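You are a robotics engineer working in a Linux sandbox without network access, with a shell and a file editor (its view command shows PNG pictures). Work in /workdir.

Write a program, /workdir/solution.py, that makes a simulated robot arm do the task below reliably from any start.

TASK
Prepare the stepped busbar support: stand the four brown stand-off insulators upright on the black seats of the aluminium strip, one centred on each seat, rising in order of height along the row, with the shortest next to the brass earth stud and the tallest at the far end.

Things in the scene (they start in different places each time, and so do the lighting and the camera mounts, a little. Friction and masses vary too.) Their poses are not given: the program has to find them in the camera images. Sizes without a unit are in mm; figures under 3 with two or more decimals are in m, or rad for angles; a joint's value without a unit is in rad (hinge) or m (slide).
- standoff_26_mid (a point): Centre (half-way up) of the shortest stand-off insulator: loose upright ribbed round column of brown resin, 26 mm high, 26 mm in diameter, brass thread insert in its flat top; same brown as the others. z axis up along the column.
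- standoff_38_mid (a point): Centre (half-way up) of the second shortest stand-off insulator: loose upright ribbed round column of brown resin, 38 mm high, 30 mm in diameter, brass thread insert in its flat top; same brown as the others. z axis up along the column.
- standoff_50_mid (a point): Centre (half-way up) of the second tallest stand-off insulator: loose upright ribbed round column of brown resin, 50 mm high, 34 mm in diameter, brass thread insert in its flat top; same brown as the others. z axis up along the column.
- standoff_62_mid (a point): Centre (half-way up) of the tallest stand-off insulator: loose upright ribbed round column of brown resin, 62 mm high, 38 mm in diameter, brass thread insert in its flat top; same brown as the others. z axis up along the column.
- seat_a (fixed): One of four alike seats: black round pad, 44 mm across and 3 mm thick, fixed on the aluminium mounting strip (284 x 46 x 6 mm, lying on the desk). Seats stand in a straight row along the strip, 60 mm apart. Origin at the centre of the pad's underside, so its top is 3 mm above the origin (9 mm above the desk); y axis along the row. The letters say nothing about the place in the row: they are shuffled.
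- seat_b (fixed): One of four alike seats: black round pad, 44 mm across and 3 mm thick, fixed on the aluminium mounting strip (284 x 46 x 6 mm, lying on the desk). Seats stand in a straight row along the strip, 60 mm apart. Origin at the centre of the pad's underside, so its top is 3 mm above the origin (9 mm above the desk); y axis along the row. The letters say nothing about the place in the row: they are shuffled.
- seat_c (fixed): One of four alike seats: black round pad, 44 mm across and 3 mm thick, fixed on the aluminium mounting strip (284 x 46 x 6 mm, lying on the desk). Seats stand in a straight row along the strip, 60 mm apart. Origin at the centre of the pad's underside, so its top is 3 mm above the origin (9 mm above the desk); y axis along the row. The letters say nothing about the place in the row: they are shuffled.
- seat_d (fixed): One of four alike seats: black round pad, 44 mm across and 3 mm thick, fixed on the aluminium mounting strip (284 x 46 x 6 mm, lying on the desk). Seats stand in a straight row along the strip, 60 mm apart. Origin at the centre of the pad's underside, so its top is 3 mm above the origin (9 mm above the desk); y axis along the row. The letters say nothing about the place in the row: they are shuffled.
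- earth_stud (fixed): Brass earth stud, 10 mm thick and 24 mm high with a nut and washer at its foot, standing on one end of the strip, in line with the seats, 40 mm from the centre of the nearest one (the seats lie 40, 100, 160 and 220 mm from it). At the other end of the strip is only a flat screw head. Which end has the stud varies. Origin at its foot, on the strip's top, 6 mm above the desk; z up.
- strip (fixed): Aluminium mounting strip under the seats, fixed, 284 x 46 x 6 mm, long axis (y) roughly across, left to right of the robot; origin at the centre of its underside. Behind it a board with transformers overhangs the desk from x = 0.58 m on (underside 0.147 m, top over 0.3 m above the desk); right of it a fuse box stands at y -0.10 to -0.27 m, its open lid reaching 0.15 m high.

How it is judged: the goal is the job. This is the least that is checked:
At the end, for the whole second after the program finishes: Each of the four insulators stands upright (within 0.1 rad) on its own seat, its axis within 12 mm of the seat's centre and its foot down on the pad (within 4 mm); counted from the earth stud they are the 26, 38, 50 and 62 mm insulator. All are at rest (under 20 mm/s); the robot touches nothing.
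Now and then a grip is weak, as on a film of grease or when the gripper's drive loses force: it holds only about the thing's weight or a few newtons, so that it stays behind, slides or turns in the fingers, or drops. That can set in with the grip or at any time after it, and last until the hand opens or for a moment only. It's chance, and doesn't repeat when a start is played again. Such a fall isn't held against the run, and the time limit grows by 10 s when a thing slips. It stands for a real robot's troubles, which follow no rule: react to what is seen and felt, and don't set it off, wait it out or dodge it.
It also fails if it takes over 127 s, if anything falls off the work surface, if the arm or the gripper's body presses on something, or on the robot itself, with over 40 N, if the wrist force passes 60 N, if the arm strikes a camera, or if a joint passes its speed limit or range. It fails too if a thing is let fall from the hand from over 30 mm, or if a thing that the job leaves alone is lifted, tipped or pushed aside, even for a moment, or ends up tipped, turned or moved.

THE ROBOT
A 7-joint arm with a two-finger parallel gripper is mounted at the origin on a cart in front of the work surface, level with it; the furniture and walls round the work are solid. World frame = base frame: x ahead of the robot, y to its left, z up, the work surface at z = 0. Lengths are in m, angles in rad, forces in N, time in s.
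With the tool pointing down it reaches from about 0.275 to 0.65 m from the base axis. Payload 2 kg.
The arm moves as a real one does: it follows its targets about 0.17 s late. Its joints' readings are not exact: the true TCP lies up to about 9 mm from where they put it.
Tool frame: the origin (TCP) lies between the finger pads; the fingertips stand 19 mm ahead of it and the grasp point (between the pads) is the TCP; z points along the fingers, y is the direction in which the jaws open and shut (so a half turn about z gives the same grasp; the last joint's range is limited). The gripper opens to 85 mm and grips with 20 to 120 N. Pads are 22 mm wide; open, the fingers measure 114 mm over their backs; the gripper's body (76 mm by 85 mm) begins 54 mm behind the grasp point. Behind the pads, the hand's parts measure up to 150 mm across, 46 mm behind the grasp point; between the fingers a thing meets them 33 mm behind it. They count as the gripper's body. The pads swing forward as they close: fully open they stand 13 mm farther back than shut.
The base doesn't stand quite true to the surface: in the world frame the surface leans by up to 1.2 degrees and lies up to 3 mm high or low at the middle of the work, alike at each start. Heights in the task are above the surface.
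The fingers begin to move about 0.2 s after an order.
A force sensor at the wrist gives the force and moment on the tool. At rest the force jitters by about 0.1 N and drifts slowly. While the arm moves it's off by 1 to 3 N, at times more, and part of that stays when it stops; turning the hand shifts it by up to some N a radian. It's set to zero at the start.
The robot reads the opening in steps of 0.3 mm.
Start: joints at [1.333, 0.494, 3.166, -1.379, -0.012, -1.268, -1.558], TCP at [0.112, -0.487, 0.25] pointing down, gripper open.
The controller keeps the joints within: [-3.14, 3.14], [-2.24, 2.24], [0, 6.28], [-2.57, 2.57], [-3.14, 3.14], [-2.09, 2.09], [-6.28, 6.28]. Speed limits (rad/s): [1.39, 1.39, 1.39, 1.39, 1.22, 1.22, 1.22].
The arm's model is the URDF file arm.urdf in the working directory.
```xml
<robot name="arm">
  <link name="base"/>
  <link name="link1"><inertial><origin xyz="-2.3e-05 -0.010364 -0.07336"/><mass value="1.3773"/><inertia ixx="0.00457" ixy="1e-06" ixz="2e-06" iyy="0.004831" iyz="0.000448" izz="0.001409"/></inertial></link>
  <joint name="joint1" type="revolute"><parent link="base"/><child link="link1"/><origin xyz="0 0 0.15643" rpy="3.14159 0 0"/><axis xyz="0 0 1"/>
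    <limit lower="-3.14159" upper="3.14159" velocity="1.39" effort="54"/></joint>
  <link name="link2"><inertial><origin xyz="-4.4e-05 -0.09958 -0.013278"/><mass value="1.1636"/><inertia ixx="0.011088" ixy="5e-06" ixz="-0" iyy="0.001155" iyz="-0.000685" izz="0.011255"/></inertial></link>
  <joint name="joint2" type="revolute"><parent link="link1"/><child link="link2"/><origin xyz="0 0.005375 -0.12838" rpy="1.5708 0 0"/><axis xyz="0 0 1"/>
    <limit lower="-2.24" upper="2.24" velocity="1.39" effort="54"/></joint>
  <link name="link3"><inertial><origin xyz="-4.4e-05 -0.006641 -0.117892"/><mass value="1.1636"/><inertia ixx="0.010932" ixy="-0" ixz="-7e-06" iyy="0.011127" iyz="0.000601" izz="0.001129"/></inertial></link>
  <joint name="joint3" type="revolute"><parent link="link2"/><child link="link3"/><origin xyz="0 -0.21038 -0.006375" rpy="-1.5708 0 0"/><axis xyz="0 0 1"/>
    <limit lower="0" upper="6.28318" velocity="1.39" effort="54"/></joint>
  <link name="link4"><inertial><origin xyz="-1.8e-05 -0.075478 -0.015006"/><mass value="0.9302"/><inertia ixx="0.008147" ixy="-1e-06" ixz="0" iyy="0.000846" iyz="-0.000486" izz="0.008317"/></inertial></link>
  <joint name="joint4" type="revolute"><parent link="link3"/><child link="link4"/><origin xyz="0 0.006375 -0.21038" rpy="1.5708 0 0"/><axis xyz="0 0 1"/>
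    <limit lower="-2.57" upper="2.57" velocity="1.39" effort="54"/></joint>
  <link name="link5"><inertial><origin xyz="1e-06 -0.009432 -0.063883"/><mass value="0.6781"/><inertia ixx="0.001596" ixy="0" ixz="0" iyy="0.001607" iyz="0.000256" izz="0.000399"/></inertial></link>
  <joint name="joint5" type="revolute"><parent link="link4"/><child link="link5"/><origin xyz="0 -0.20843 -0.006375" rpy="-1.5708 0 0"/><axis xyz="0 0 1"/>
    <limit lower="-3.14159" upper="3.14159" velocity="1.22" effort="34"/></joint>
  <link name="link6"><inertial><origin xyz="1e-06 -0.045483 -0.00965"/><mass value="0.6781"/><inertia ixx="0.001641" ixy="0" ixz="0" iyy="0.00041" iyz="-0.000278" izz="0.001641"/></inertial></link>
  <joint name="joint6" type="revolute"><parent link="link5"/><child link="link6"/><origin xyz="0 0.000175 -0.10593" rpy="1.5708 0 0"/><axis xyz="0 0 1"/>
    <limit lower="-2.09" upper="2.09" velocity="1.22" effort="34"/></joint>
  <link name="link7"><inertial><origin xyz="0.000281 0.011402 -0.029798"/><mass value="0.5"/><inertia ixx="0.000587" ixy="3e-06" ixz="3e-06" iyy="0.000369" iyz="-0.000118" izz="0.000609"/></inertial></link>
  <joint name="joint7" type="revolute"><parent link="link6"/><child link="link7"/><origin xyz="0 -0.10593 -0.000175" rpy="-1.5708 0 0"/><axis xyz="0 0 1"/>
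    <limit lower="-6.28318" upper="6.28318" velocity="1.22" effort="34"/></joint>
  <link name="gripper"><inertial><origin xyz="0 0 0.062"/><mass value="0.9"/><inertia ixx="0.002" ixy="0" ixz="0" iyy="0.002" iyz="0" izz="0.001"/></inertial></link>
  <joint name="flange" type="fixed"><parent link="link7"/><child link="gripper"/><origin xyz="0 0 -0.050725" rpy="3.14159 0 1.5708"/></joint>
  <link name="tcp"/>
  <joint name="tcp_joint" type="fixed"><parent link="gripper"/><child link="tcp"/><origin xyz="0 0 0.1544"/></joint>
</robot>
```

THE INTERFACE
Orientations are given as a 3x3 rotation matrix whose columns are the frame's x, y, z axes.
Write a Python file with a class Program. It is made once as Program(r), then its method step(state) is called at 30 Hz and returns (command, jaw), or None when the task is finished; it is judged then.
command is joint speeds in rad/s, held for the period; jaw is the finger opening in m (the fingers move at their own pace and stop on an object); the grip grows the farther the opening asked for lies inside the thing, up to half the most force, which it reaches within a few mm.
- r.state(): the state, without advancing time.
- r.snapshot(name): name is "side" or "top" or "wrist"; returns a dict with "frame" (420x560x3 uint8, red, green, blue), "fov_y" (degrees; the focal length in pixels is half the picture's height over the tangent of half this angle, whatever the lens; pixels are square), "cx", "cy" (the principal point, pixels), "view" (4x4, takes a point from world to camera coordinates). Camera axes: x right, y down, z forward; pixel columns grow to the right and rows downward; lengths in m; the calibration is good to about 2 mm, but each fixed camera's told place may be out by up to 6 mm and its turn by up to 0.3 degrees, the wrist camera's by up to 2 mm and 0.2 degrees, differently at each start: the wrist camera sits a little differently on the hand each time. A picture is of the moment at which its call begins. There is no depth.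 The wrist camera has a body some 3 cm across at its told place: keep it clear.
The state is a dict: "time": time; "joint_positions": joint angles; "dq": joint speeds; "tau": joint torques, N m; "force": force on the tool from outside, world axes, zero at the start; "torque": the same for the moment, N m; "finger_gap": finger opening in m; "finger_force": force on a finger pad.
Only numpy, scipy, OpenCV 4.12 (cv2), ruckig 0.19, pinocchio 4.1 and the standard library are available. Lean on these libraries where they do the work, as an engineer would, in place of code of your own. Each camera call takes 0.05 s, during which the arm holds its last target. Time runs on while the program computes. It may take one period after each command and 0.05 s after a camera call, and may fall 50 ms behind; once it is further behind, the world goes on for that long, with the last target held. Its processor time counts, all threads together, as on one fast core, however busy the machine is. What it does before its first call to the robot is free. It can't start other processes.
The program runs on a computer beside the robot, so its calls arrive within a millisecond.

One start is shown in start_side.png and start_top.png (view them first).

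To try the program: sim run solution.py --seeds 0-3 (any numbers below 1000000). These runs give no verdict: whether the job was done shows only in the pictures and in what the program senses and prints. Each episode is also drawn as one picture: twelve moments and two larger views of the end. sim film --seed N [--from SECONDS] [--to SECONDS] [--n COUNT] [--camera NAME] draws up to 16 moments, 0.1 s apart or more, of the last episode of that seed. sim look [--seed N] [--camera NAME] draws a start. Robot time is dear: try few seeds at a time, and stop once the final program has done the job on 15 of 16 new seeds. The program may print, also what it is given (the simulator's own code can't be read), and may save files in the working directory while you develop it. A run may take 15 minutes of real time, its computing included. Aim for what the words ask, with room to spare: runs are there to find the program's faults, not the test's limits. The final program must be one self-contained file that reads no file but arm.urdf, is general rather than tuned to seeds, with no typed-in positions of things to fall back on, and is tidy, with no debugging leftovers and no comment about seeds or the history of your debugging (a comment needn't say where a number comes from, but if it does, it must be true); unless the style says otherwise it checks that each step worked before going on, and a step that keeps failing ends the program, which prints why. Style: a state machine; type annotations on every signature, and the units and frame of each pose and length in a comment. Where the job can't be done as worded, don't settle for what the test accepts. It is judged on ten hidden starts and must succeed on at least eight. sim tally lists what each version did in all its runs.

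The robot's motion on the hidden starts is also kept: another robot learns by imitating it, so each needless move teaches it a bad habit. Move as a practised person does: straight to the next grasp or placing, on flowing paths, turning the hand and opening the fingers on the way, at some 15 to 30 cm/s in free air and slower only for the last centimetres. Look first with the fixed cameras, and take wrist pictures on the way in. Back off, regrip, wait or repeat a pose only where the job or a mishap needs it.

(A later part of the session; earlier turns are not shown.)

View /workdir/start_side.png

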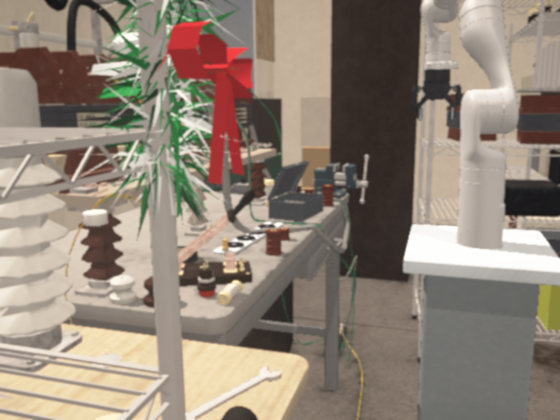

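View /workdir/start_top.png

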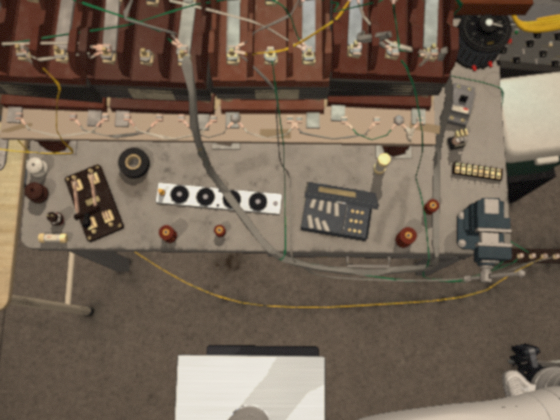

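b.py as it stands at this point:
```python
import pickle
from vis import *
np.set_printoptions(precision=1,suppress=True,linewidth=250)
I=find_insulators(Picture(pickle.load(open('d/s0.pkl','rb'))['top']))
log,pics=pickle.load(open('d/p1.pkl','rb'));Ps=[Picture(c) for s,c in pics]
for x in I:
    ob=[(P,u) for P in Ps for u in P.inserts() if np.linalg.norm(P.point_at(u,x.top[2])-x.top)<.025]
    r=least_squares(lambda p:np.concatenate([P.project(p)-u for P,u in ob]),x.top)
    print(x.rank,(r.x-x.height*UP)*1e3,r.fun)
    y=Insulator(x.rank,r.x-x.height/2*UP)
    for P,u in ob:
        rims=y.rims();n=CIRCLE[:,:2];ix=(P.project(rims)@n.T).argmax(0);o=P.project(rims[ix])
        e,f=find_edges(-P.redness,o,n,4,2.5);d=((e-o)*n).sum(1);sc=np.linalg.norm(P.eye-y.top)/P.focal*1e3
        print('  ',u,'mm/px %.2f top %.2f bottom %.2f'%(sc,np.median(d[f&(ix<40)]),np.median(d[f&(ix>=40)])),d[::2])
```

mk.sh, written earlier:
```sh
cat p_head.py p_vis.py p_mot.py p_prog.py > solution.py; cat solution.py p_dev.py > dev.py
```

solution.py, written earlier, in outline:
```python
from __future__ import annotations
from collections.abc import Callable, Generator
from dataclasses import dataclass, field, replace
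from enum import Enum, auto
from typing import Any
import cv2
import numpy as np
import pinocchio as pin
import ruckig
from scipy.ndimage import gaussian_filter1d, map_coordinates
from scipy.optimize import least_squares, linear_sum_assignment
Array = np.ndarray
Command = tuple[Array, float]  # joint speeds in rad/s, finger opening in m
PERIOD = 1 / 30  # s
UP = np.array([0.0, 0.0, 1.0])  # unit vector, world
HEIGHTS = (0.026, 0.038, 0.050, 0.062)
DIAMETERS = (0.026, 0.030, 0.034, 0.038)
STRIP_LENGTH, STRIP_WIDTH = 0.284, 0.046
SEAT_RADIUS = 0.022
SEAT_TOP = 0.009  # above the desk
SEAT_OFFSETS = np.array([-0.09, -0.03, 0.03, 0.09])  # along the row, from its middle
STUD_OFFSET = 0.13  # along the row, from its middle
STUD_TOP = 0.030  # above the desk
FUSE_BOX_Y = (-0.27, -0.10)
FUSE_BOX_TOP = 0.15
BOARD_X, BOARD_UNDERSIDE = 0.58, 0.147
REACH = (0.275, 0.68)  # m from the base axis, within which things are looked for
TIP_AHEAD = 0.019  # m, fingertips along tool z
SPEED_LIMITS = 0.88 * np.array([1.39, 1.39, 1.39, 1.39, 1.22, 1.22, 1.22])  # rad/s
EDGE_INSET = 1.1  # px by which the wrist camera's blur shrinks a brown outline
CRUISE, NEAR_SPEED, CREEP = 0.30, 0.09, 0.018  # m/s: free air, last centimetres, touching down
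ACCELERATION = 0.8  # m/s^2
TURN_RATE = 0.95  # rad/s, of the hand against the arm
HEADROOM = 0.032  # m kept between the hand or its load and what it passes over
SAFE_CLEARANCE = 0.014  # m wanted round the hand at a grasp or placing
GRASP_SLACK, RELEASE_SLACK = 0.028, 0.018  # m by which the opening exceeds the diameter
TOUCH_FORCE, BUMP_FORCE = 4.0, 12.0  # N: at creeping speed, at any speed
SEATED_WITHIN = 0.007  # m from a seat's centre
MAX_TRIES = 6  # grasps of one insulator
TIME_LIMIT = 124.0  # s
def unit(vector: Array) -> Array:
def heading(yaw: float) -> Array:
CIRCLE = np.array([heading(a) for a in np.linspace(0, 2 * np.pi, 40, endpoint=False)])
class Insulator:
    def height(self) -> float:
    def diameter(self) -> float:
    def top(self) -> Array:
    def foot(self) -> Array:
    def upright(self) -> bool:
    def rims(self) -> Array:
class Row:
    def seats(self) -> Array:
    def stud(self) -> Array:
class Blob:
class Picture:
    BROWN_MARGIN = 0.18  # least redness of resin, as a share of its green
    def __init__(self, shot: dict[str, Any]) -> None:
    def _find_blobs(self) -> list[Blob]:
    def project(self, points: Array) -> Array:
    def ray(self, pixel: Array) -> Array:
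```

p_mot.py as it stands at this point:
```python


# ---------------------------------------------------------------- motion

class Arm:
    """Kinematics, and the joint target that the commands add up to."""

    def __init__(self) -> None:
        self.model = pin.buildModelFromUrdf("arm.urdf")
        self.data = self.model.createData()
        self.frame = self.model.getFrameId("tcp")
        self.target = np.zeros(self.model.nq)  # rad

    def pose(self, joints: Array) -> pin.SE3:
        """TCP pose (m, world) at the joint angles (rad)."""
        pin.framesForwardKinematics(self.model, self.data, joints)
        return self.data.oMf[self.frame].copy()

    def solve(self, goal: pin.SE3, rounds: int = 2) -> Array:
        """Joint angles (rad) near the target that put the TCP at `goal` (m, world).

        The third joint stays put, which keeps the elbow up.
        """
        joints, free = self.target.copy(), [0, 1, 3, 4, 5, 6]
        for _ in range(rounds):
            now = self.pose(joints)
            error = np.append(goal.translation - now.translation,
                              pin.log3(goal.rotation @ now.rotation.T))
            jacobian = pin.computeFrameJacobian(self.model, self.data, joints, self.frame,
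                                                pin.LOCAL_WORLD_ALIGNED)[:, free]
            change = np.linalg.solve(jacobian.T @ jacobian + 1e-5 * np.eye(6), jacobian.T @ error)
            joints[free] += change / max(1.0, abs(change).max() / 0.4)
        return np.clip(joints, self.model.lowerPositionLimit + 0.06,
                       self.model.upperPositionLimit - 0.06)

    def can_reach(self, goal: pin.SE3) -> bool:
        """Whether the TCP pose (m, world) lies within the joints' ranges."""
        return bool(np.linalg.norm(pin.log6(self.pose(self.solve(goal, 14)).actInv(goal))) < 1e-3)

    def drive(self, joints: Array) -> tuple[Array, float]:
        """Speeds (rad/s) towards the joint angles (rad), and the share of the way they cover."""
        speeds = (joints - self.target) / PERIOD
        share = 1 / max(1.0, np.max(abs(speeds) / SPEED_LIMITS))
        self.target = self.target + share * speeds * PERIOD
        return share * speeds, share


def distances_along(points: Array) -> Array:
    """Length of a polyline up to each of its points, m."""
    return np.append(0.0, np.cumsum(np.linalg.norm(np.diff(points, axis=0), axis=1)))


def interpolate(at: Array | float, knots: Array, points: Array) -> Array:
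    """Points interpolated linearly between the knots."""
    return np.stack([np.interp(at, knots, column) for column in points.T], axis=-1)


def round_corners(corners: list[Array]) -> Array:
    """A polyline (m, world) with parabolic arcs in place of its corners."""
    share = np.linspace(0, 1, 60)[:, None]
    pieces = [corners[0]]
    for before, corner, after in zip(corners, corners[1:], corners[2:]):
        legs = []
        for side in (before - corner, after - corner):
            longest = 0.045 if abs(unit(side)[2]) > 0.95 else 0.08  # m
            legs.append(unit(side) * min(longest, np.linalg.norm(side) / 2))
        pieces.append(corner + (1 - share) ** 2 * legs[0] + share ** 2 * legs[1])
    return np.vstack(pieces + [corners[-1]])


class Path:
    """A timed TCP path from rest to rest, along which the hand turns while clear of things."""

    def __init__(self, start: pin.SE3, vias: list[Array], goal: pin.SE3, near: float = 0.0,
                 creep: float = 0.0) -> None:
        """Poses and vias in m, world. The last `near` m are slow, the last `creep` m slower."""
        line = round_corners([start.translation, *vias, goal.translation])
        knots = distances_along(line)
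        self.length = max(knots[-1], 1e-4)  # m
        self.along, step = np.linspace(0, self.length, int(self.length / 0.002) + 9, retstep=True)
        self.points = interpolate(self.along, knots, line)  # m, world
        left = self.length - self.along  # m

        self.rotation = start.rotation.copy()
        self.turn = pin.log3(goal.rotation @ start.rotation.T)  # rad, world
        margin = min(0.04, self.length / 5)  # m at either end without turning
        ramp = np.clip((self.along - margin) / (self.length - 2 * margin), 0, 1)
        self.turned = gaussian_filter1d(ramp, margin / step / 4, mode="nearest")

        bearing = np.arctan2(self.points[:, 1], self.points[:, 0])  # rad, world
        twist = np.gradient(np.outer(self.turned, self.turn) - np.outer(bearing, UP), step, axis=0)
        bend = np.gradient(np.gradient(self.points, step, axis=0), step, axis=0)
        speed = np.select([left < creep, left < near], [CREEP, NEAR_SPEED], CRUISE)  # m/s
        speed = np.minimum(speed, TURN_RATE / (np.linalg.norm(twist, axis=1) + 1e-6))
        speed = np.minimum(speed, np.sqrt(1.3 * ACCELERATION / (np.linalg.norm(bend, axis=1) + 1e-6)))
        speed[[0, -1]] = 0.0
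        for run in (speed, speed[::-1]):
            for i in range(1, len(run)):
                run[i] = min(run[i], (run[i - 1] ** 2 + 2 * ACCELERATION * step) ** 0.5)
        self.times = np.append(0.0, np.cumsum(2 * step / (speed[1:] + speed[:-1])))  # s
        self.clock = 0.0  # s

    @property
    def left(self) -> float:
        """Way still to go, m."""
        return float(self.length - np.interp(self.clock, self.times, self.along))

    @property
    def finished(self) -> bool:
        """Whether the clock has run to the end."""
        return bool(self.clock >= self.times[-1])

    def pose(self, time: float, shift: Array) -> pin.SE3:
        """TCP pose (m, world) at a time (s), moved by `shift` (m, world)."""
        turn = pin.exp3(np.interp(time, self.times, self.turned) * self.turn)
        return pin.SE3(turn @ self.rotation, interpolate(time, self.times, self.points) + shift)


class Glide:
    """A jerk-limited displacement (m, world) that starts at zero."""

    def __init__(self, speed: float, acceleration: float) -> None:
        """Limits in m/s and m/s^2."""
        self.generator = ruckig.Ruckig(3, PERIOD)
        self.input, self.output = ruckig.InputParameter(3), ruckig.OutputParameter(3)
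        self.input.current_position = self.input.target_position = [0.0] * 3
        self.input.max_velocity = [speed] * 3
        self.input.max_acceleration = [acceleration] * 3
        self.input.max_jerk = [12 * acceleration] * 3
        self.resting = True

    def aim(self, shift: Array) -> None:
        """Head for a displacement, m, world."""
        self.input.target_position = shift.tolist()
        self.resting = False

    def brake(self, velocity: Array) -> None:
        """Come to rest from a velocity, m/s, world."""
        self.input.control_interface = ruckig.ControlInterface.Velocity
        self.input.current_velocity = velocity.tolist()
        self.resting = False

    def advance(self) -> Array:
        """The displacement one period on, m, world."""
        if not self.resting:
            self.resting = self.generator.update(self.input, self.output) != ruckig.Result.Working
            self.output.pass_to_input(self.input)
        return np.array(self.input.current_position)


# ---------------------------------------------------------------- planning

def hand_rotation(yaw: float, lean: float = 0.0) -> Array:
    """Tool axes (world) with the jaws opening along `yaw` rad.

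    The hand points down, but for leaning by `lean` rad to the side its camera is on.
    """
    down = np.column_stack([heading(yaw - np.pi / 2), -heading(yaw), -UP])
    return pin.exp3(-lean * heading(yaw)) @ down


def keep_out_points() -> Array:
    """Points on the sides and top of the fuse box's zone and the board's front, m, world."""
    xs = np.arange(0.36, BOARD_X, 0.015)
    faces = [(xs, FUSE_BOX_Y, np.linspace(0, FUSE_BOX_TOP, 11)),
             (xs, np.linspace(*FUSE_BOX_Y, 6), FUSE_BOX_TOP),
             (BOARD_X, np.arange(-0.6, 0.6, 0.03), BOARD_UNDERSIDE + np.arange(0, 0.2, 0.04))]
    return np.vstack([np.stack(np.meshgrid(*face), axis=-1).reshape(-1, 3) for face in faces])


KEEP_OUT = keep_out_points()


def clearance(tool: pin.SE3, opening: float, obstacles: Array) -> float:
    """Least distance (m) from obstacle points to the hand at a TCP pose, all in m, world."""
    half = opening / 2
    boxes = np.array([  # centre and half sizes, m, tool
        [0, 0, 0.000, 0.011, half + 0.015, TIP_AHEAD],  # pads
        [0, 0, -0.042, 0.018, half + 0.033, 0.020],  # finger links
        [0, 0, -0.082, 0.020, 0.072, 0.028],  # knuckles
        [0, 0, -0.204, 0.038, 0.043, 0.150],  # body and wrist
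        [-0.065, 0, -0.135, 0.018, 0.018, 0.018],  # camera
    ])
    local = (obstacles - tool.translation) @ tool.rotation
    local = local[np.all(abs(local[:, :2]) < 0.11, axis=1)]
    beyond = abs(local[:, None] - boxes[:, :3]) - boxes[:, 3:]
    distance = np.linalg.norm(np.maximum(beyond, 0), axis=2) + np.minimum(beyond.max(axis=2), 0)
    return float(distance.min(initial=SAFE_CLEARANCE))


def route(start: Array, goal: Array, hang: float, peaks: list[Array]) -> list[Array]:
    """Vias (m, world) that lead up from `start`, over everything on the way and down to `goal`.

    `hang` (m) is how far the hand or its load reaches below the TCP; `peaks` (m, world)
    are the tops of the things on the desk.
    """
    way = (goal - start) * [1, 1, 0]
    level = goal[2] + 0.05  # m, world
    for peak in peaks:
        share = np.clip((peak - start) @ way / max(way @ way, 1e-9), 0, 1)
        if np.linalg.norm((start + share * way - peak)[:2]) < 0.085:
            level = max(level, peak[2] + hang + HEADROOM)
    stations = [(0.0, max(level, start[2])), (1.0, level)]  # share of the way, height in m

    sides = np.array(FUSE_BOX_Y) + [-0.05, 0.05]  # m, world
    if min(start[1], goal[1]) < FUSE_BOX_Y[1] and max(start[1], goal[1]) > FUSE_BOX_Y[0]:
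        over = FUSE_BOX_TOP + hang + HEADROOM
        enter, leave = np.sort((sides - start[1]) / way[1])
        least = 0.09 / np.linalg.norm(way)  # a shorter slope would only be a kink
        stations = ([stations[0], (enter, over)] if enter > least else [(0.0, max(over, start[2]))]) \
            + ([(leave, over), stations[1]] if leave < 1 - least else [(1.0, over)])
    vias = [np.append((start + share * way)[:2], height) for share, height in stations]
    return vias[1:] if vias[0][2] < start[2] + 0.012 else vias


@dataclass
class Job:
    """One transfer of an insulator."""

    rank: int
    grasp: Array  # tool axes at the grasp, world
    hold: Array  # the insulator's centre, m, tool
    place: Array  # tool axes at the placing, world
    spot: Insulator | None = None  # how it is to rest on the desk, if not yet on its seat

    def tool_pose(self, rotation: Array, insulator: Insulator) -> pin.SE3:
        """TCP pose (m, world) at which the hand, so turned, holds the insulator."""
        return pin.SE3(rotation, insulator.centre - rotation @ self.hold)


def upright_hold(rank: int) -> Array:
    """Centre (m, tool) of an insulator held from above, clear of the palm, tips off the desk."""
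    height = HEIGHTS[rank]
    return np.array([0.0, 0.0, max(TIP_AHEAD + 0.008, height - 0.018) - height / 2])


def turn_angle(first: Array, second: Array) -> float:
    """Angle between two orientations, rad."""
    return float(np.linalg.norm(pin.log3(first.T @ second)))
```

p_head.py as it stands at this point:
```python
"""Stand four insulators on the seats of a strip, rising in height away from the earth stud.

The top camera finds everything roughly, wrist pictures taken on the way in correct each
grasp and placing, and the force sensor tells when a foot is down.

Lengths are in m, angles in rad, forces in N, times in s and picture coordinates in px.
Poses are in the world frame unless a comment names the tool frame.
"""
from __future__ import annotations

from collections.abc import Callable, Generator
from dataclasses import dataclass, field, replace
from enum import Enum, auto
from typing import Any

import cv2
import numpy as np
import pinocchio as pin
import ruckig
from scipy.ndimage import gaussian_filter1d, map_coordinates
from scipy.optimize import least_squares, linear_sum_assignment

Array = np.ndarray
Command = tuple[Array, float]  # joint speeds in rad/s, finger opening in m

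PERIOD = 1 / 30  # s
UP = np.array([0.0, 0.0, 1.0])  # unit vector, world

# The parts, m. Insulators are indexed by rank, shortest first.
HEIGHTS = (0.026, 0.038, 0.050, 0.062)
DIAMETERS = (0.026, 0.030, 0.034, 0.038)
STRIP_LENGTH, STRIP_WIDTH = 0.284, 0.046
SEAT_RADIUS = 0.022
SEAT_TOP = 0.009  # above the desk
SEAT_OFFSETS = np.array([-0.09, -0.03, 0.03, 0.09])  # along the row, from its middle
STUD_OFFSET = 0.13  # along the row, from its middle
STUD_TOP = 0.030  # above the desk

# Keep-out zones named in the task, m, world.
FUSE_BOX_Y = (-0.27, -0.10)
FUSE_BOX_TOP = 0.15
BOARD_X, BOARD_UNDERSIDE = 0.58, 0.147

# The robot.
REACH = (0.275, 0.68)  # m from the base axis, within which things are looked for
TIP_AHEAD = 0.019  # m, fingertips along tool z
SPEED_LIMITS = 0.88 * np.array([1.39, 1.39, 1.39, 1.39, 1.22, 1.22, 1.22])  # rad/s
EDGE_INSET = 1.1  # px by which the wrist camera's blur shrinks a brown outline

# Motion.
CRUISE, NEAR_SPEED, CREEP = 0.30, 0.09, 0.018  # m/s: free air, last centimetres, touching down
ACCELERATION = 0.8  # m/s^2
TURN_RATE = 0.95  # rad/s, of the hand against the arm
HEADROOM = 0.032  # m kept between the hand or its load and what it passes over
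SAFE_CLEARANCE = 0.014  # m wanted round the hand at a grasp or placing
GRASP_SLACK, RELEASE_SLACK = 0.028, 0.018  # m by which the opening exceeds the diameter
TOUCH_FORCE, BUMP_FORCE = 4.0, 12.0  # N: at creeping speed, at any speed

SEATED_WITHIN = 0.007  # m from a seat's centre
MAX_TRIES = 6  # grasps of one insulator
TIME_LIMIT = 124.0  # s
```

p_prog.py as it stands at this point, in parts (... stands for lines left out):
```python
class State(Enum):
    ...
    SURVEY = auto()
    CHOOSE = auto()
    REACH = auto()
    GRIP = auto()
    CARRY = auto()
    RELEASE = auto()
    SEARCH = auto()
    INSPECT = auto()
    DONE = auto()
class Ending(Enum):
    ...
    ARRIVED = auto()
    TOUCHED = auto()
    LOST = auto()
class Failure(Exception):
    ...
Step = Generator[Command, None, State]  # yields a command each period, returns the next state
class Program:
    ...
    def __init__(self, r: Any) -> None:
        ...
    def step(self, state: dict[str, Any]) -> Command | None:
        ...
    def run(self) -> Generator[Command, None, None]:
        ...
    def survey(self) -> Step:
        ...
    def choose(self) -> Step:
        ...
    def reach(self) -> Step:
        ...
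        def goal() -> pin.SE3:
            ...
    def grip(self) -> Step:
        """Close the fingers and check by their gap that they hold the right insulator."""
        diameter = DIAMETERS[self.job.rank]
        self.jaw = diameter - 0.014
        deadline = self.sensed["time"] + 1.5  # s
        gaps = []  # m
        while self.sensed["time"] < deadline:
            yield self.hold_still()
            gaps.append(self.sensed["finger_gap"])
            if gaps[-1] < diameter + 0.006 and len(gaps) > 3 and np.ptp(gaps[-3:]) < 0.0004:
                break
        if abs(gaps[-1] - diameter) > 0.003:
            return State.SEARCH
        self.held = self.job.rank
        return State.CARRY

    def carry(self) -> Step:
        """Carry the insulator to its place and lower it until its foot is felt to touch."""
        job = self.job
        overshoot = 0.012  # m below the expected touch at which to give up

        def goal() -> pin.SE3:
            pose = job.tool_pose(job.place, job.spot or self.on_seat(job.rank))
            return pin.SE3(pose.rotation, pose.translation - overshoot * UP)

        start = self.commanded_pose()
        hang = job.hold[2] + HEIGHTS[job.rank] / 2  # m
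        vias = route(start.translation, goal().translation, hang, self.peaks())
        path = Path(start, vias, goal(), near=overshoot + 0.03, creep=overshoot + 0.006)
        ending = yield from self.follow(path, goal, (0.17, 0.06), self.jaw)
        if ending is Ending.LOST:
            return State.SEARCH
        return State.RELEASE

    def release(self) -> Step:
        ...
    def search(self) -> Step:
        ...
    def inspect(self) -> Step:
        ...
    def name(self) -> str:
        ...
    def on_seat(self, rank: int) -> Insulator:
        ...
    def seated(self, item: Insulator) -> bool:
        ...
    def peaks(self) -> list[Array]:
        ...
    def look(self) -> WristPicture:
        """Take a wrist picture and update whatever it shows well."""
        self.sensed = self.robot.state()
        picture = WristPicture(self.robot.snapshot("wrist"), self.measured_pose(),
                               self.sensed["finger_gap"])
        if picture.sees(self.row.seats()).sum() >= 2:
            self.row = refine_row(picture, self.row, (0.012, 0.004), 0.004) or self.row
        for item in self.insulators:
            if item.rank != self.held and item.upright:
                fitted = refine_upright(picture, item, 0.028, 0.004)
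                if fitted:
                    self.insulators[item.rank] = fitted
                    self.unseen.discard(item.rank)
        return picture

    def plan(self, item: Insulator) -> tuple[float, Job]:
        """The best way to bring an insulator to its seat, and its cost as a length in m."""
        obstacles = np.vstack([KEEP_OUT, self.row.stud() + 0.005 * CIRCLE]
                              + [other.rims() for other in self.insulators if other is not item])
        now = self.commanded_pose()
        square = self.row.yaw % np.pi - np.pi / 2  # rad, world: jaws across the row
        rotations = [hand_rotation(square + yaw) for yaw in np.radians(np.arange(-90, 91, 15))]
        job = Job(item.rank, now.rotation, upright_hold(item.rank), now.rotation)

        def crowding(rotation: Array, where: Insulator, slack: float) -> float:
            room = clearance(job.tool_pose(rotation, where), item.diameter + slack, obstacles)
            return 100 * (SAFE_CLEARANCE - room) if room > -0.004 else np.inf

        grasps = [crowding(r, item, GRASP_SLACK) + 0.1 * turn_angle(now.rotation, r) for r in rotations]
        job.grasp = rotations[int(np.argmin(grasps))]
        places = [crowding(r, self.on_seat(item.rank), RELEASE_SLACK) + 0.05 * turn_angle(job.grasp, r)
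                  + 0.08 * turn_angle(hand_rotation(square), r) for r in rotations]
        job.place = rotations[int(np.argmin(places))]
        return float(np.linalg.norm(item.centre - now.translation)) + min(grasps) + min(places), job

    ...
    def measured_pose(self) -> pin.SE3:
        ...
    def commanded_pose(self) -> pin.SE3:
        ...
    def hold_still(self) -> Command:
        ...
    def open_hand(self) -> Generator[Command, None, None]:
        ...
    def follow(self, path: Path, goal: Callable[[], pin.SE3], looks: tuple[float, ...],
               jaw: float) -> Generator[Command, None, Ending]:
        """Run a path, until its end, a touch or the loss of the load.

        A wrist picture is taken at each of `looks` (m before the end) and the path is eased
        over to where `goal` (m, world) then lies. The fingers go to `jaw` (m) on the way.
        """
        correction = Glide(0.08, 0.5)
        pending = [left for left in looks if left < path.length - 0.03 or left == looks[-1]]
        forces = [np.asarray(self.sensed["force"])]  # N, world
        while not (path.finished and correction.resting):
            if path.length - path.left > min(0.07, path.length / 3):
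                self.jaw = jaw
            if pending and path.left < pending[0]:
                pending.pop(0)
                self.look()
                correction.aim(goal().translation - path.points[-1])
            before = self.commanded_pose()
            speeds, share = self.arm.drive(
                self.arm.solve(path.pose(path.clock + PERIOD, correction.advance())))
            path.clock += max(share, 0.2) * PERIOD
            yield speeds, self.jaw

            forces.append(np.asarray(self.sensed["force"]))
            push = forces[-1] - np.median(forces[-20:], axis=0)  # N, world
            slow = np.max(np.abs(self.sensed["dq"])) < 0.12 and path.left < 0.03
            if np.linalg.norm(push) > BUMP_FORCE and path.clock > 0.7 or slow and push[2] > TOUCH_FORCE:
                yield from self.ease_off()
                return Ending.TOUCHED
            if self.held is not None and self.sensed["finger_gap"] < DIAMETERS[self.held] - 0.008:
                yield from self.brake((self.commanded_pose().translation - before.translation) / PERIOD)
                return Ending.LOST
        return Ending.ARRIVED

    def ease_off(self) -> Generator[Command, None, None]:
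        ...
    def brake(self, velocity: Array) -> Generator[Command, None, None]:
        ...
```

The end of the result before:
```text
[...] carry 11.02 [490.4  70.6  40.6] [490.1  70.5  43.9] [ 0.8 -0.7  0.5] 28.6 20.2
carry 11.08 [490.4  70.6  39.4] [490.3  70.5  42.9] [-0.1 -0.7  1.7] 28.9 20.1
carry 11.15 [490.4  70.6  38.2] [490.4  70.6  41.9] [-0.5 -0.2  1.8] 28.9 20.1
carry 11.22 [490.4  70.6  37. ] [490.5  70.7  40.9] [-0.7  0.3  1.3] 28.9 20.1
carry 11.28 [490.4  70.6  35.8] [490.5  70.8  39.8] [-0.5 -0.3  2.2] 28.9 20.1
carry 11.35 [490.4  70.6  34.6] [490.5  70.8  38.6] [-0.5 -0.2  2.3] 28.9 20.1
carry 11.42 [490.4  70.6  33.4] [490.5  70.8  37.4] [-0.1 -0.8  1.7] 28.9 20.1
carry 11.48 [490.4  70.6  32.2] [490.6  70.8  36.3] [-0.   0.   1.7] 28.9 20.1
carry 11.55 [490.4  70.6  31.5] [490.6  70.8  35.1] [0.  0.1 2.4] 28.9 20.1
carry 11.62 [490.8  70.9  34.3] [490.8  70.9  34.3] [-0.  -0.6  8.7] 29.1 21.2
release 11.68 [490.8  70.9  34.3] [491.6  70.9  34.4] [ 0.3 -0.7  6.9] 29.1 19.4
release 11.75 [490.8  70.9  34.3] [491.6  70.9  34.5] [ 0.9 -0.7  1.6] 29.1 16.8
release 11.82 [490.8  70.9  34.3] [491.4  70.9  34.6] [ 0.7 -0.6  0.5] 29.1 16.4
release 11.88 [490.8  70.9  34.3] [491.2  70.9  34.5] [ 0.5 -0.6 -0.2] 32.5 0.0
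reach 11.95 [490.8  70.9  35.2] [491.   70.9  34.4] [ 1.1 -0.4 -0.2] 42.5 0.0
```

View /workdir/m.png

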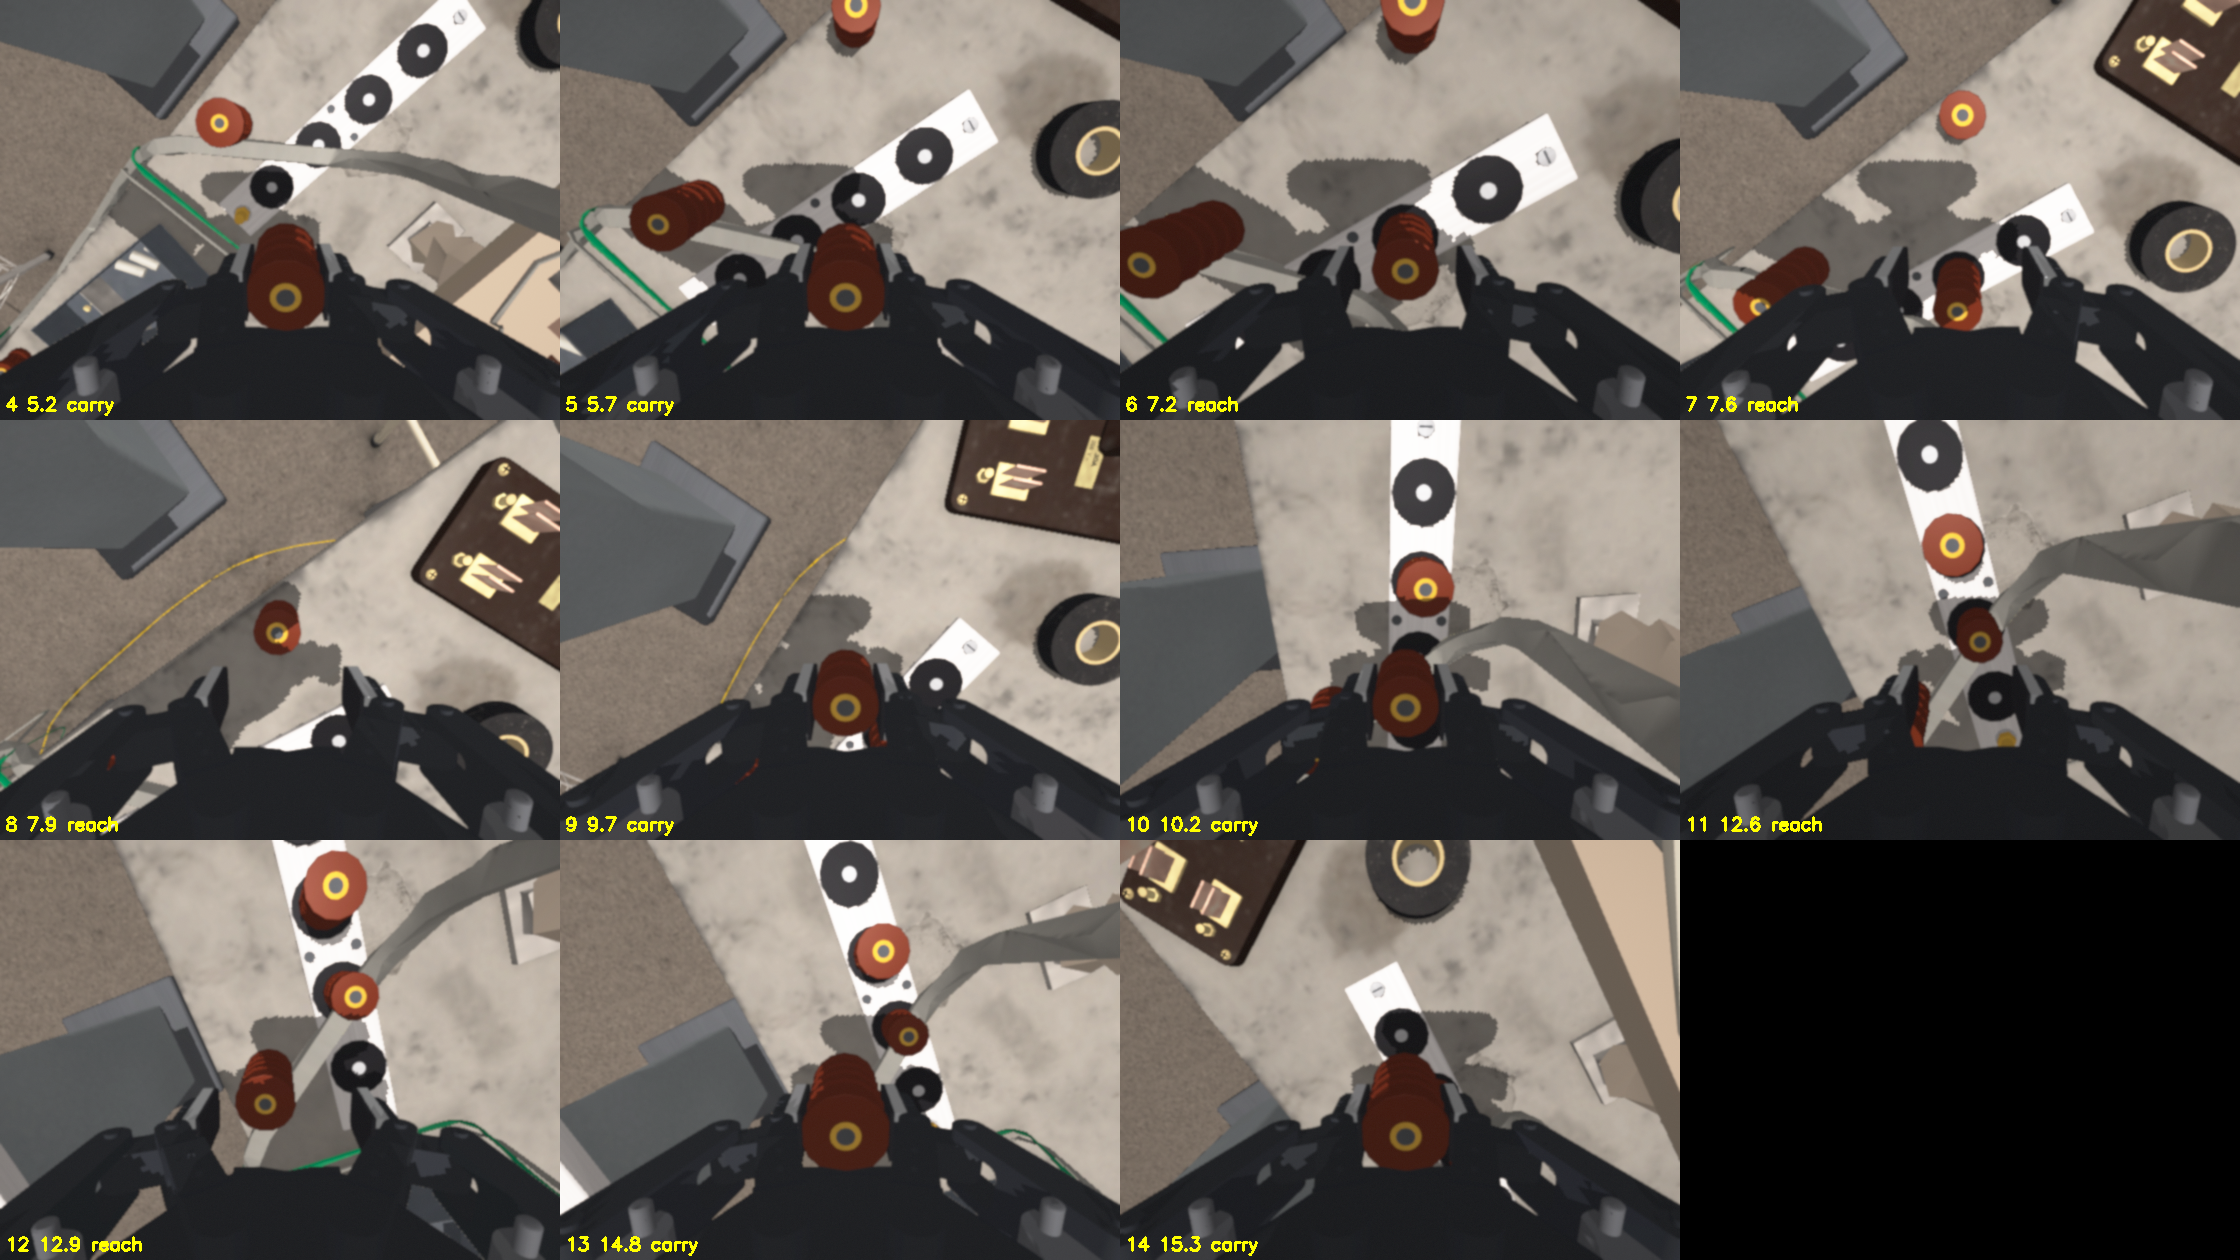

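```bash
cd /workdir; cat > b.py <<'E'
import pickle
from solution import *
np.set_printoptions(precision=1,suppress=True,linewidth=250)
log,pics=pickle.load(open('d/p1.pkl','rb'))
for k in (5,6,7,8,9):
    P=Picture(pics[k][1])
    for v in (150,230):
        r=P.red[v];d=-np.diff(gaussian_filter1d(r,1));u=[u for u in range(400,558) if d[u]>8 and d[u]==d[u-3:u+4].max()]
        print(k,[P.point_at(np.array([x+.5,v]),.151)[:2]*1e3 for x in u])
E
python3 b.py
python3 - <<'E'
s=open('p_mot.py').read()
s=s.replace("(BOARD_X, np.arange(-0.6, 0.6, 0.03), BOARD_UNDERSIDE + np.arange(0, 0.2, 0.04))]","(BOARD_X, np.arange(-0.55, 0.45, 0.012), np.arange(0.06, 0.32, 0.035))]")
s=s.replace('''        [0, 0, -0.042, 0.018, half + 0.033, 0.020],  # finger links
        [0, 0, -0.082, 0.020, 0.072, 0.028],  # knuckles''','''        [0, 0, -0.042, 0.020, half + 0.014, 0.021],  # inner finger links
        [0, 0, -0.042, 0.014, half + 0.033, 0.020],  # outer finger links
        [0, 0, -0.076, 0.014, 0.070, 0.022],  # knuckles''')
open('p_mot.py','w').write(s)
s=open('p_head.py').read()
s=s.replace("BOARD_X, BOARD_UNDERSIDE = 0.58, 0.147","BOARD_X = 0.58  # taken as a wall, since the hand comes down past it")
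s=s.replace("TOUCH_FORCE, BUMP_FORCE = 4.0, 12.0  # N: at creeping speed, at any speed","TOUCH_FORCE, BUMP_FORCE = 3.5, 12.0  # N: at creeping speed, at any speed\nWEAK_GRIP, WEAK_TOUCH_FORCE = 40.0, 1.6  # N: under this pad force a load slides at a lighter touch")
s=s.replace("EDGE_INSET =","PAD_GIVE = 0.0025  # m by which a firm grip reads less than the diameter\nEDGE_INSET =")
open('p_head.py','w').write(s)
s=open('p_prog.py').read()
s=s.replace("abs(gaps[-1] - diameter) > 0.003","abs(gaps[-1] + PAD_GIVE - diameter) > 0.003")
s=s.replace("overshoot = 0.012","overshoot = 0.02").replace("creep=overshoot + 0.006","creep=overshoot + 0.008").replace("(0.17, 0.06)","(0.18, 0.075)")
s=s.replace("np.arange(-90, 91, 15)","np.arange(-88, 89, 8)")
s=s.replace('''            slow = np.max(np.abs(self.sensed["dq"])) < 0.12 and path.left < 0.03
            if np.linalg.norm(push) > BUMP_FORCE and path.clock > 0.7 or slow and push[2] > TOUCH_FORCE:
''','''            slow = np.max(np.abs(self.sensed["dq"])) < 0.1 and path.left < 0.03
            touch = WEAK_TOUCH_FORCE if 1 < self.sensed["finger_force"] < WEAK_GRIP else TOUCH_FORCE
            if np.linalg.norm(push) > BUMP_FORCE and path.clock > 0.7 or slow and push[2] > touch:
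''')
s=s.replace('''                    self.unseen.discard(item.rank)
        return picture
''','''                    self.unseen.discard(item.rank)
        if self.held is not None and self.job.spot is None:
            self.track_slide(picture)
        return picture

    def track_slide(self, picture: WristPicture) -> None:
        """Update how deep the insulator sits in the fingers from where its insert shows."""
        eye = picture.tool.actInv(picture.eye)  # m, tool
        for pixel in picture.inserts():
            ray = picture.ray(pixel) @ picture.tool.rotation
            top = eye - ray * eye[0] / max(ray[0], 1e-3)  # m, tool
            depth = top[2] + HEIGHTS[self.job.rank] / 2  # of the centre, m, tool
            if abs(top[1]) < 0.005 and top[2] < TIP_AHEAD and depth > self.job.hold[2] - 0.004:
                self.job.hold[2] = depth
                return
''')
open('p_prog.py','w').write(s)
E
sh mk.sh; sim run dev.py --seeds 1-6
```

```text
5 [array([ 532. , -305.5]), array([ 538.7, -305.5])]
5 [array([ 581.4, -356.4]), array([ 613.8, -356.4])]
6 [array([ 520.4, -258.2]), array([ 527.1, -258.2]), array([ 582.4, -258.2])]
6 [array([ 561.6, -309.1])]
7 [array([ 582.8, -145.4]), array([ 611.4, -145.4])]
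7 [array([ 581.7, -196.4]), array([ 610.8, -196.4])]
8 [array([582.6, -79.3]), array([630.6, -79.3])]
8 [array([ 581.8, -130.2]), array([ 612.2, -130.3]), array([ 627.8, -130.3])]
9 [array([561.9,  54.5]), array([582. ,  54.5]), array([621.5,  54.6]), array([625.8,  54.6])]
9 [array([582.1,   3.6]), array([614.5,   3.6]), array([659.2,   3.7])]
seed 1: ran (25.17 s)
  peaks (forces smoothed over 0.04 s; joint_speed as a share of its limit): {'wrist_N': 8.89, 'joint_speed': 0.75}
  printed:
    0.1 choose>REACH rank 0 at [ 477.7 -365.    13. ] yaw (28, 0)->(28, 0) spot None
    2.9 grip>CARRY gap 22.9 F 59 foot [ 484.4 -364.8    0.4] hold [ 0.  0. 14.]
    6.3 carry>RELEASE err [0.2 0.  1.6] hold [ 0.  0. 13.] f [-1.8  0.3  7.4] F 59 row [488.7 148.2  15.4]
    6.6 choose>REACH rank 1 at [414.   60.9  24.6] yaw (29, 0)->(5, 0) spot None
    8.5 grip>CARRY gap 27.5 F 59 foot [414.   60.6   4.9] hold [0. 0. 8.]
    10.3 carry>RELEASE err [ 0.1 -0.1  2.1] hold [0.  0.  6.6] f [-1.  -0.8  7.6] F 60 row [488.5 148.   15.4]
    10.6 choose>REACH rank 3 at [404.6 163.4  37.2] yaw (5, 0)->(5, 0) spot None
    12.6 grip>CARRY gap 35.9 F 60 foot [404.6 164.    8.8] hold [ 0.  0. 13.]
    14.0 carry>RELEASE err [-0.3 -0.1  5.5] hold [ 0.   0.  12.9] f [-1.  -0.7  6.3] F 60 row [488.4 147.7  14.9]
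    14.3 choose>REACH rank 2 at [ 403.  -339.4   26.3] yaw (-50, 0)->(5, 0) spot None
    18.3 grip>CARRY gap 31.7 F 59 foot [ 403.6 -337.5    1.4] hold [0. 0. 7.]
    21.8 carry>RELEASE err [0.1 0.1 7.2] hold [0.  0.  6.8] f [-1.6 -0.4 10.3] F 60 row [488.4 147.2  12.6]
    23.1 inspect>SEARCH [-0.3 -3.2 -2.1] [-1.   1.6 10.6] [ 0.7 -0.8  6.1] [-0.8 -1.3  4.1]{2, 3}
    Stopped in SEARCH: lost.
    log 72859275
seed 2: ran (25.6 s)
  peaks (forces smoothed over 0.04 s; joint_speed as a share of its limit): {'wrist_N': 9.36, 'joint_speed': 0.78}
  printed:
    0.1 choose>REACH rank 3 at [ 491.2 -378.6   31. ] yaw (10, 0)->(-5, 0) spot None
    2.9 grip>CARRY gap 35.9 F 60 foot [ 490.6 -372.    -1.4] hold [ 0.  0. 13.]
    6.4 carry>RELEASE err [-0.3 -0.   2.7] hold [ 0.   0.  10.7] f [-2.6 -0.2  8.6] F 60 row [487.3 102.3  12.8]
    6.7 choose>REACH rank 0 at [420.   65.   15.5] yaw (19, 0)->(-4, 0) spot None
    8.8 grip>CARRY gap 22.9 F 58 foot [420.2  64.5   3.8] hold [ 0.  0. 14.]
    10.8 carry>RELEASE err [0.3 0.  6.5] hold [ 0.   0.  12.7] f [-2.  -1.3 10.4] F 59 row [486.6 101.   10.8]
    11.1 choose>REACH rank 2 at [397.7 208.8  31.5] yaw (-4, 0)->(-4, 0) spot None
    13.1 grip>CARRY gap 31.7 F 59 foot [397.1 208.    7.3] hold [0. 0. 7.]
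    15.3 carry>RELEASE err [-0.  -0.   1.6] hold [0.  0.  6.8] f [-2.6 -0.2  9.1] F 60 row [487.3 101.4  13.8]
    15.6 choose>REACH rank 1 at [ 409.3 -331.6   17.6] yaw (51, 0)->(-4, 0) spot None
    19.4 grip>CARRY gap 27.7 F 58 foot [ 408.7 -331.4   -2.7] hold [0. 0. 8.]
    23.0 carry>RELEASE err [ 0.1 -0.1  3.4] hold [0.  0.  5.4] f [-2.  -0.7  8.1] F 59 row [487.  102.2  13.8]
    24.2 inspect>DONE [1.2 0.1 4.4] [ 0.8  0.  13. ] [0.5 1.5 5.3] [0.3 2.6 3.4]set()
    Done: all four insulators were seen standing on their seats.
    log 77703777
seed 3: ran (25.58 s)
  peaks (forces smoothed over 0.04 s; joint_speed as a share of its limit): {'wrist_N': 9.34, 'joint_speed': 0.74}
  printed:
    0.1 choose>REACH rank 2 at [ 409.5 -364.9   25. ] yaw (32, 0)->(0, 0) spot None
    2.7 grip>CARRY gap 31.7 F 59 foot [ 411.4 -350.8   -0.6] hold [0. 0. 7.]
    6.1 carry>RELEASE err [-0.  -0.1  2. ] hold [0.  0.  5.7] f [-2.3 -0.6  8.8] F 60 row [483.8  99.5  15.2]
    6.4 choose>REACH rank 1 at [416.2  27.2  21.1] yaw (-6, 0)->(1, 0) spot None
    8.4 grip>CARRY gap 27.5 F 59 foot [417.3  27.6   4.1] hold [0. 0. 8.]
    10.5 carry>RELEASE err [ 0.1 -0.   0.8] hold [0.  0.  6.3] f [-0.9 -0.2  2.1] F 15 row [483.5  98.8  14.9]
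    10.8 choose>REACH rank 3 at [393.  221.2  37.6] yaw (1, 0)->(1, 0) spot None
    12.9 grip>CARRY gap 35.7 F 60 foot [394.1 220.5   9.8] hold [ 0.  0. 13.]
    15.3 carry>RELEASE err [-0.1 -0.1  1.4] hold [ 0.   0.  13.1] f [-2.3 -0.2  7.9] F 60 row [483.8  99.5  15.1]
    15.6 choose>REACH rank 0 at [ 491.  -379.2   13. ] yaw (1, 0)->(1, 0) spot None
    19.2 grip>CARRY gap 22.6 F 59 foot [ 492.9 -363.6    2.8] hold [ 0.  0. 14.]
    22.8 carry>RELEASE err [-0.   0.1  7.4] hold [ 0.   0.  13.2] f [-2.8 -1.6 10.7] F 60 row [483.3  97.9  13.5]
    24.2 inspect>DONE [ 0.1 -1.7  5.3] [-0.2 -0.3 14.1] [0.5 1.1 5.7] [0.2 2.1 5.4]set()
    Done: all four insulators were seen standing on their seats.
    log 75875080
seed 4: ran (25.72 s, 0.06 s of it while the program computed)
  peaks (forces smoothed over 0.04 s; joint_speed as a share of its limit): {'wrist_N': 8.13, 'joint_speed': 0.7}
  printed:
    0.1 choose>REACH rank 2 at [ 478.1 -392.5   25. ] yaw (10, 0)->(34, 0) spot None
    2.9 grip>CARRY gap 31.7 F 59 foot [ 489.2 -385.5   -3.6] hold [0. 0. 7.]
    6.6 carry>RELEASE err [-0.1  0.1  2.4] hold [0.  0.  4.7] f [-2.2 -0.5  6.7] F 60 row [496.4 118.8  13.8]
    6.9 choose>REACH rank 1 at [417.3  82.4  22.8] yaw (35, 0)->(-4, 0) spot None
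    9.0 grip>CARRY gap 27.5 F 58 foot [417.4  82.5   3.7] hold [0. 0. 8.]
    11.0 carry>RELEASE err [ 0.2 -0.   0.6] hold [0.  0.  7.2] f [-2.   0.1  8.7] F 59 row [496.8 118.9  14.1]
    11.3 choose>REACH rank 3 at [405.5 209.7  32.6] yaw (-4, 0)->(-36, 0) spot None
    13.5 grip>CARRY gap 35.9 F 60 foot [405.8 207.8   7.2] hold [ 0.  0. 13.]
    15.3 carry>RELEASE err [-0.1 -0.   4.6] hold [ 0.   0.  16.3] f [-1.6 -0.4  7.5] F 61 row [497.3 118.4  12.8]
    15.6 choose>REACH rank 0 at [ 405.4 -336.2   10.7] yaw (-52, 0)->(-4, 0) spot None
    19.6 grip>CARRY gap 22.9 F 59 foot [ 406.9 -336.4   -1.5] hold [ 0.  0. 14.]
    23.1 carry>RELEASE err [0.2 0.  1.7] hold [ 0.   0.  14.5] f [-2.4  0.2  9.3] F 59 row [497.5 119.2  12. ]
    24.4 inspect>DONE [0.  1.6 5. ] [-0.2  1.2  8.1] [-0.  -0.1  8.9] [-0.5  0.6  2.1]set()
    Done: all four insulators were seen standing on their seats.
    log 78925682
seed 5: ran (25.78 s)
  peaks (forces smoothed over 0.04 s; joint_speed as a share of its limit): {'wrist_N': 6.14, 'joint_speed': 0.7}
  printed:
    0.1 choose>REACH rank 3 at [ 479.6 -396.5   31. ] yaw (13, 0)->(45, 0) spot None
    2.8 grip>CARRY gap 35.9 F 60 foot [ 485.3 -386.4   -1.9] hold [ 0.  0. 13.]
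    6.6 carry>RELEASE err [-0.2  0.   5.3] hold [ 0.   0.  11.4] f [-1.3 -0.5  5.6] F 60 row [493.6 140.   13.3]
    6.9 choose>REACH rank 0 at [392.7 193.4  20.5] yaw (45, 0)->(-10, 0) spot None
    9.1 grip>CARRY gap 22.9 F 58 foot [392.9 192.4   5.4] hold [ 0.  0. 14.]
    11.2 carry>RELEASE err [ 0.1 -0.1  0.4] hold [ 0.   0.  12.8] f [-1.  -0.5  7.7] F 58 row [495.2 140.8  14.2]
    11.5 choose>REACH rank 2 at [417.5  22.7  28.4] yaw (-10, 0)->(-26, 0) spot None
    13.5 grip>CARRY gap 31.7 F 59 foot [420.3  22.7   3.4] hold [0. 0. 7.]
    15.6 carry>RELEASE err [-0.1 -0.   4.2] hold [0.  0.  6.9] f [-1.2 -0.2  7. ] F 60 row [495.8 139.4  11.9]
    15.9 choose>REACH rank 1 at [ 404.8 -334.8   17.5] yaw (-50, 0)->(-2, 0) spot None
    19.8 grip>CARRY gap 27.5 F 59 foot [ 407.2 -336.1   -0.5] hold [0. 0. 8.]
    23.2 carry>RELEASE err [-0.   0.1  2.3] hold [0.  0.  8.5] f [-2.2 -0.7  7.4] F 60 row [495.9 140.6  13.9]
    24.4 inspect>DONE [-0.6 -1.5 -0.4] [0.5 1.2 7. ] [ 0.3 -0.5 10.6] [0.4 1.3 2. ]set()
    Done: all four insulators were seen standing on their seats.
    log 76678815
seed 6: ran (26.3 s, 0.05 s of it while the program computed)
  peaks (forces smoothed over 0.04 s; joint_speed as a share of its limit): {'wrist_N': 7.71, 'joint_speed': 0.78}
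  printed:
    0.1 choose>REACH rank 1 at [ 481.8 -374.8   19. ] yaw (14, 0)->(30, 0) spot None
    2.9 grip>CARRY gap 27.5 F 59 foot [ 483.2 -363.4   -1.1] hold [0. 0. 8.]
    6.5 carry>RELEASE err [-0.   0.1  1.6] hold [0.  0.  5.9] f [-3.2 -1.   7.5] F 59 row [490.8 106.7  16.2]
    6.8 choose>REACH rank 3 at [418.2  42.2  37.8] yaw (31, 0)->(0, 0) spot None
    9.0 grip>CARRY gap 35.7 F 60 foot [418.1  42.3   6.7] hold [ 0.  0. 13.]
    10.6 carry>RELEASE err [-0.1 -0.2  0.1] hold [ 0.   0.  12.4] f [-2.4 -0.7  9.2] F 60 row [490.8 106.7  17. ]
    10.9 choose>REACH rank 2 at [396.9 213.8  28.3] yaw (-1, 0)->(-1, 0) spot None
    13.4 grip>CARRY gap 31.7 F 59 foot [398.4 211.    7.6] hold [0. 0. 7.]
    15.7 carry>RELEASE err [-0. -0.  0.] hold [0.  0.  6.1] f [-2.7 -0.1  8. ] F 60 row [491.4 106.6  16.5]
    16.0 choose>REACH rank 0 at [ 414.3 -346.3   13.2] yaw (55, 0)->(0, 0) spot None
    19.8 grip>CARRY gap 22.9 F 58 foot [ 414.1 -346.2   -1.3] hold [ 0.  0. 14.]
    23.5 carry>RELEASE err [ 0.2 -0.1  5.4] hold [ 0.   0.  12.2] f [-1.7 -1.   8.5] F 59 row [490.9 105.3  13.8]
    24.9 inspect>DONE [ 1.2 -1.   5.5] [ 0.2  1.  14.8] [0.2 2.1 5.6] [-0.8  1.5  3.5]set()
    Done: all four insulators were seen standing on their seats.
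    log 69802626
seed 1 drawn, picture: /workdir/pics/film_17_1.png
seed 2 drawn, picture: /workdir/pics/film_17_2.png
seed 3 drawn, picture: /workdir/pics/film_17_3.png
seed 4 drawn, picture: /workdir/pics/film_17_4.png
seed 5 drawn, picture: /workdir/pics/film_17_5.png
seed 6 drawn, picture: /workdir/pics/film_17_6.png
6 run
```

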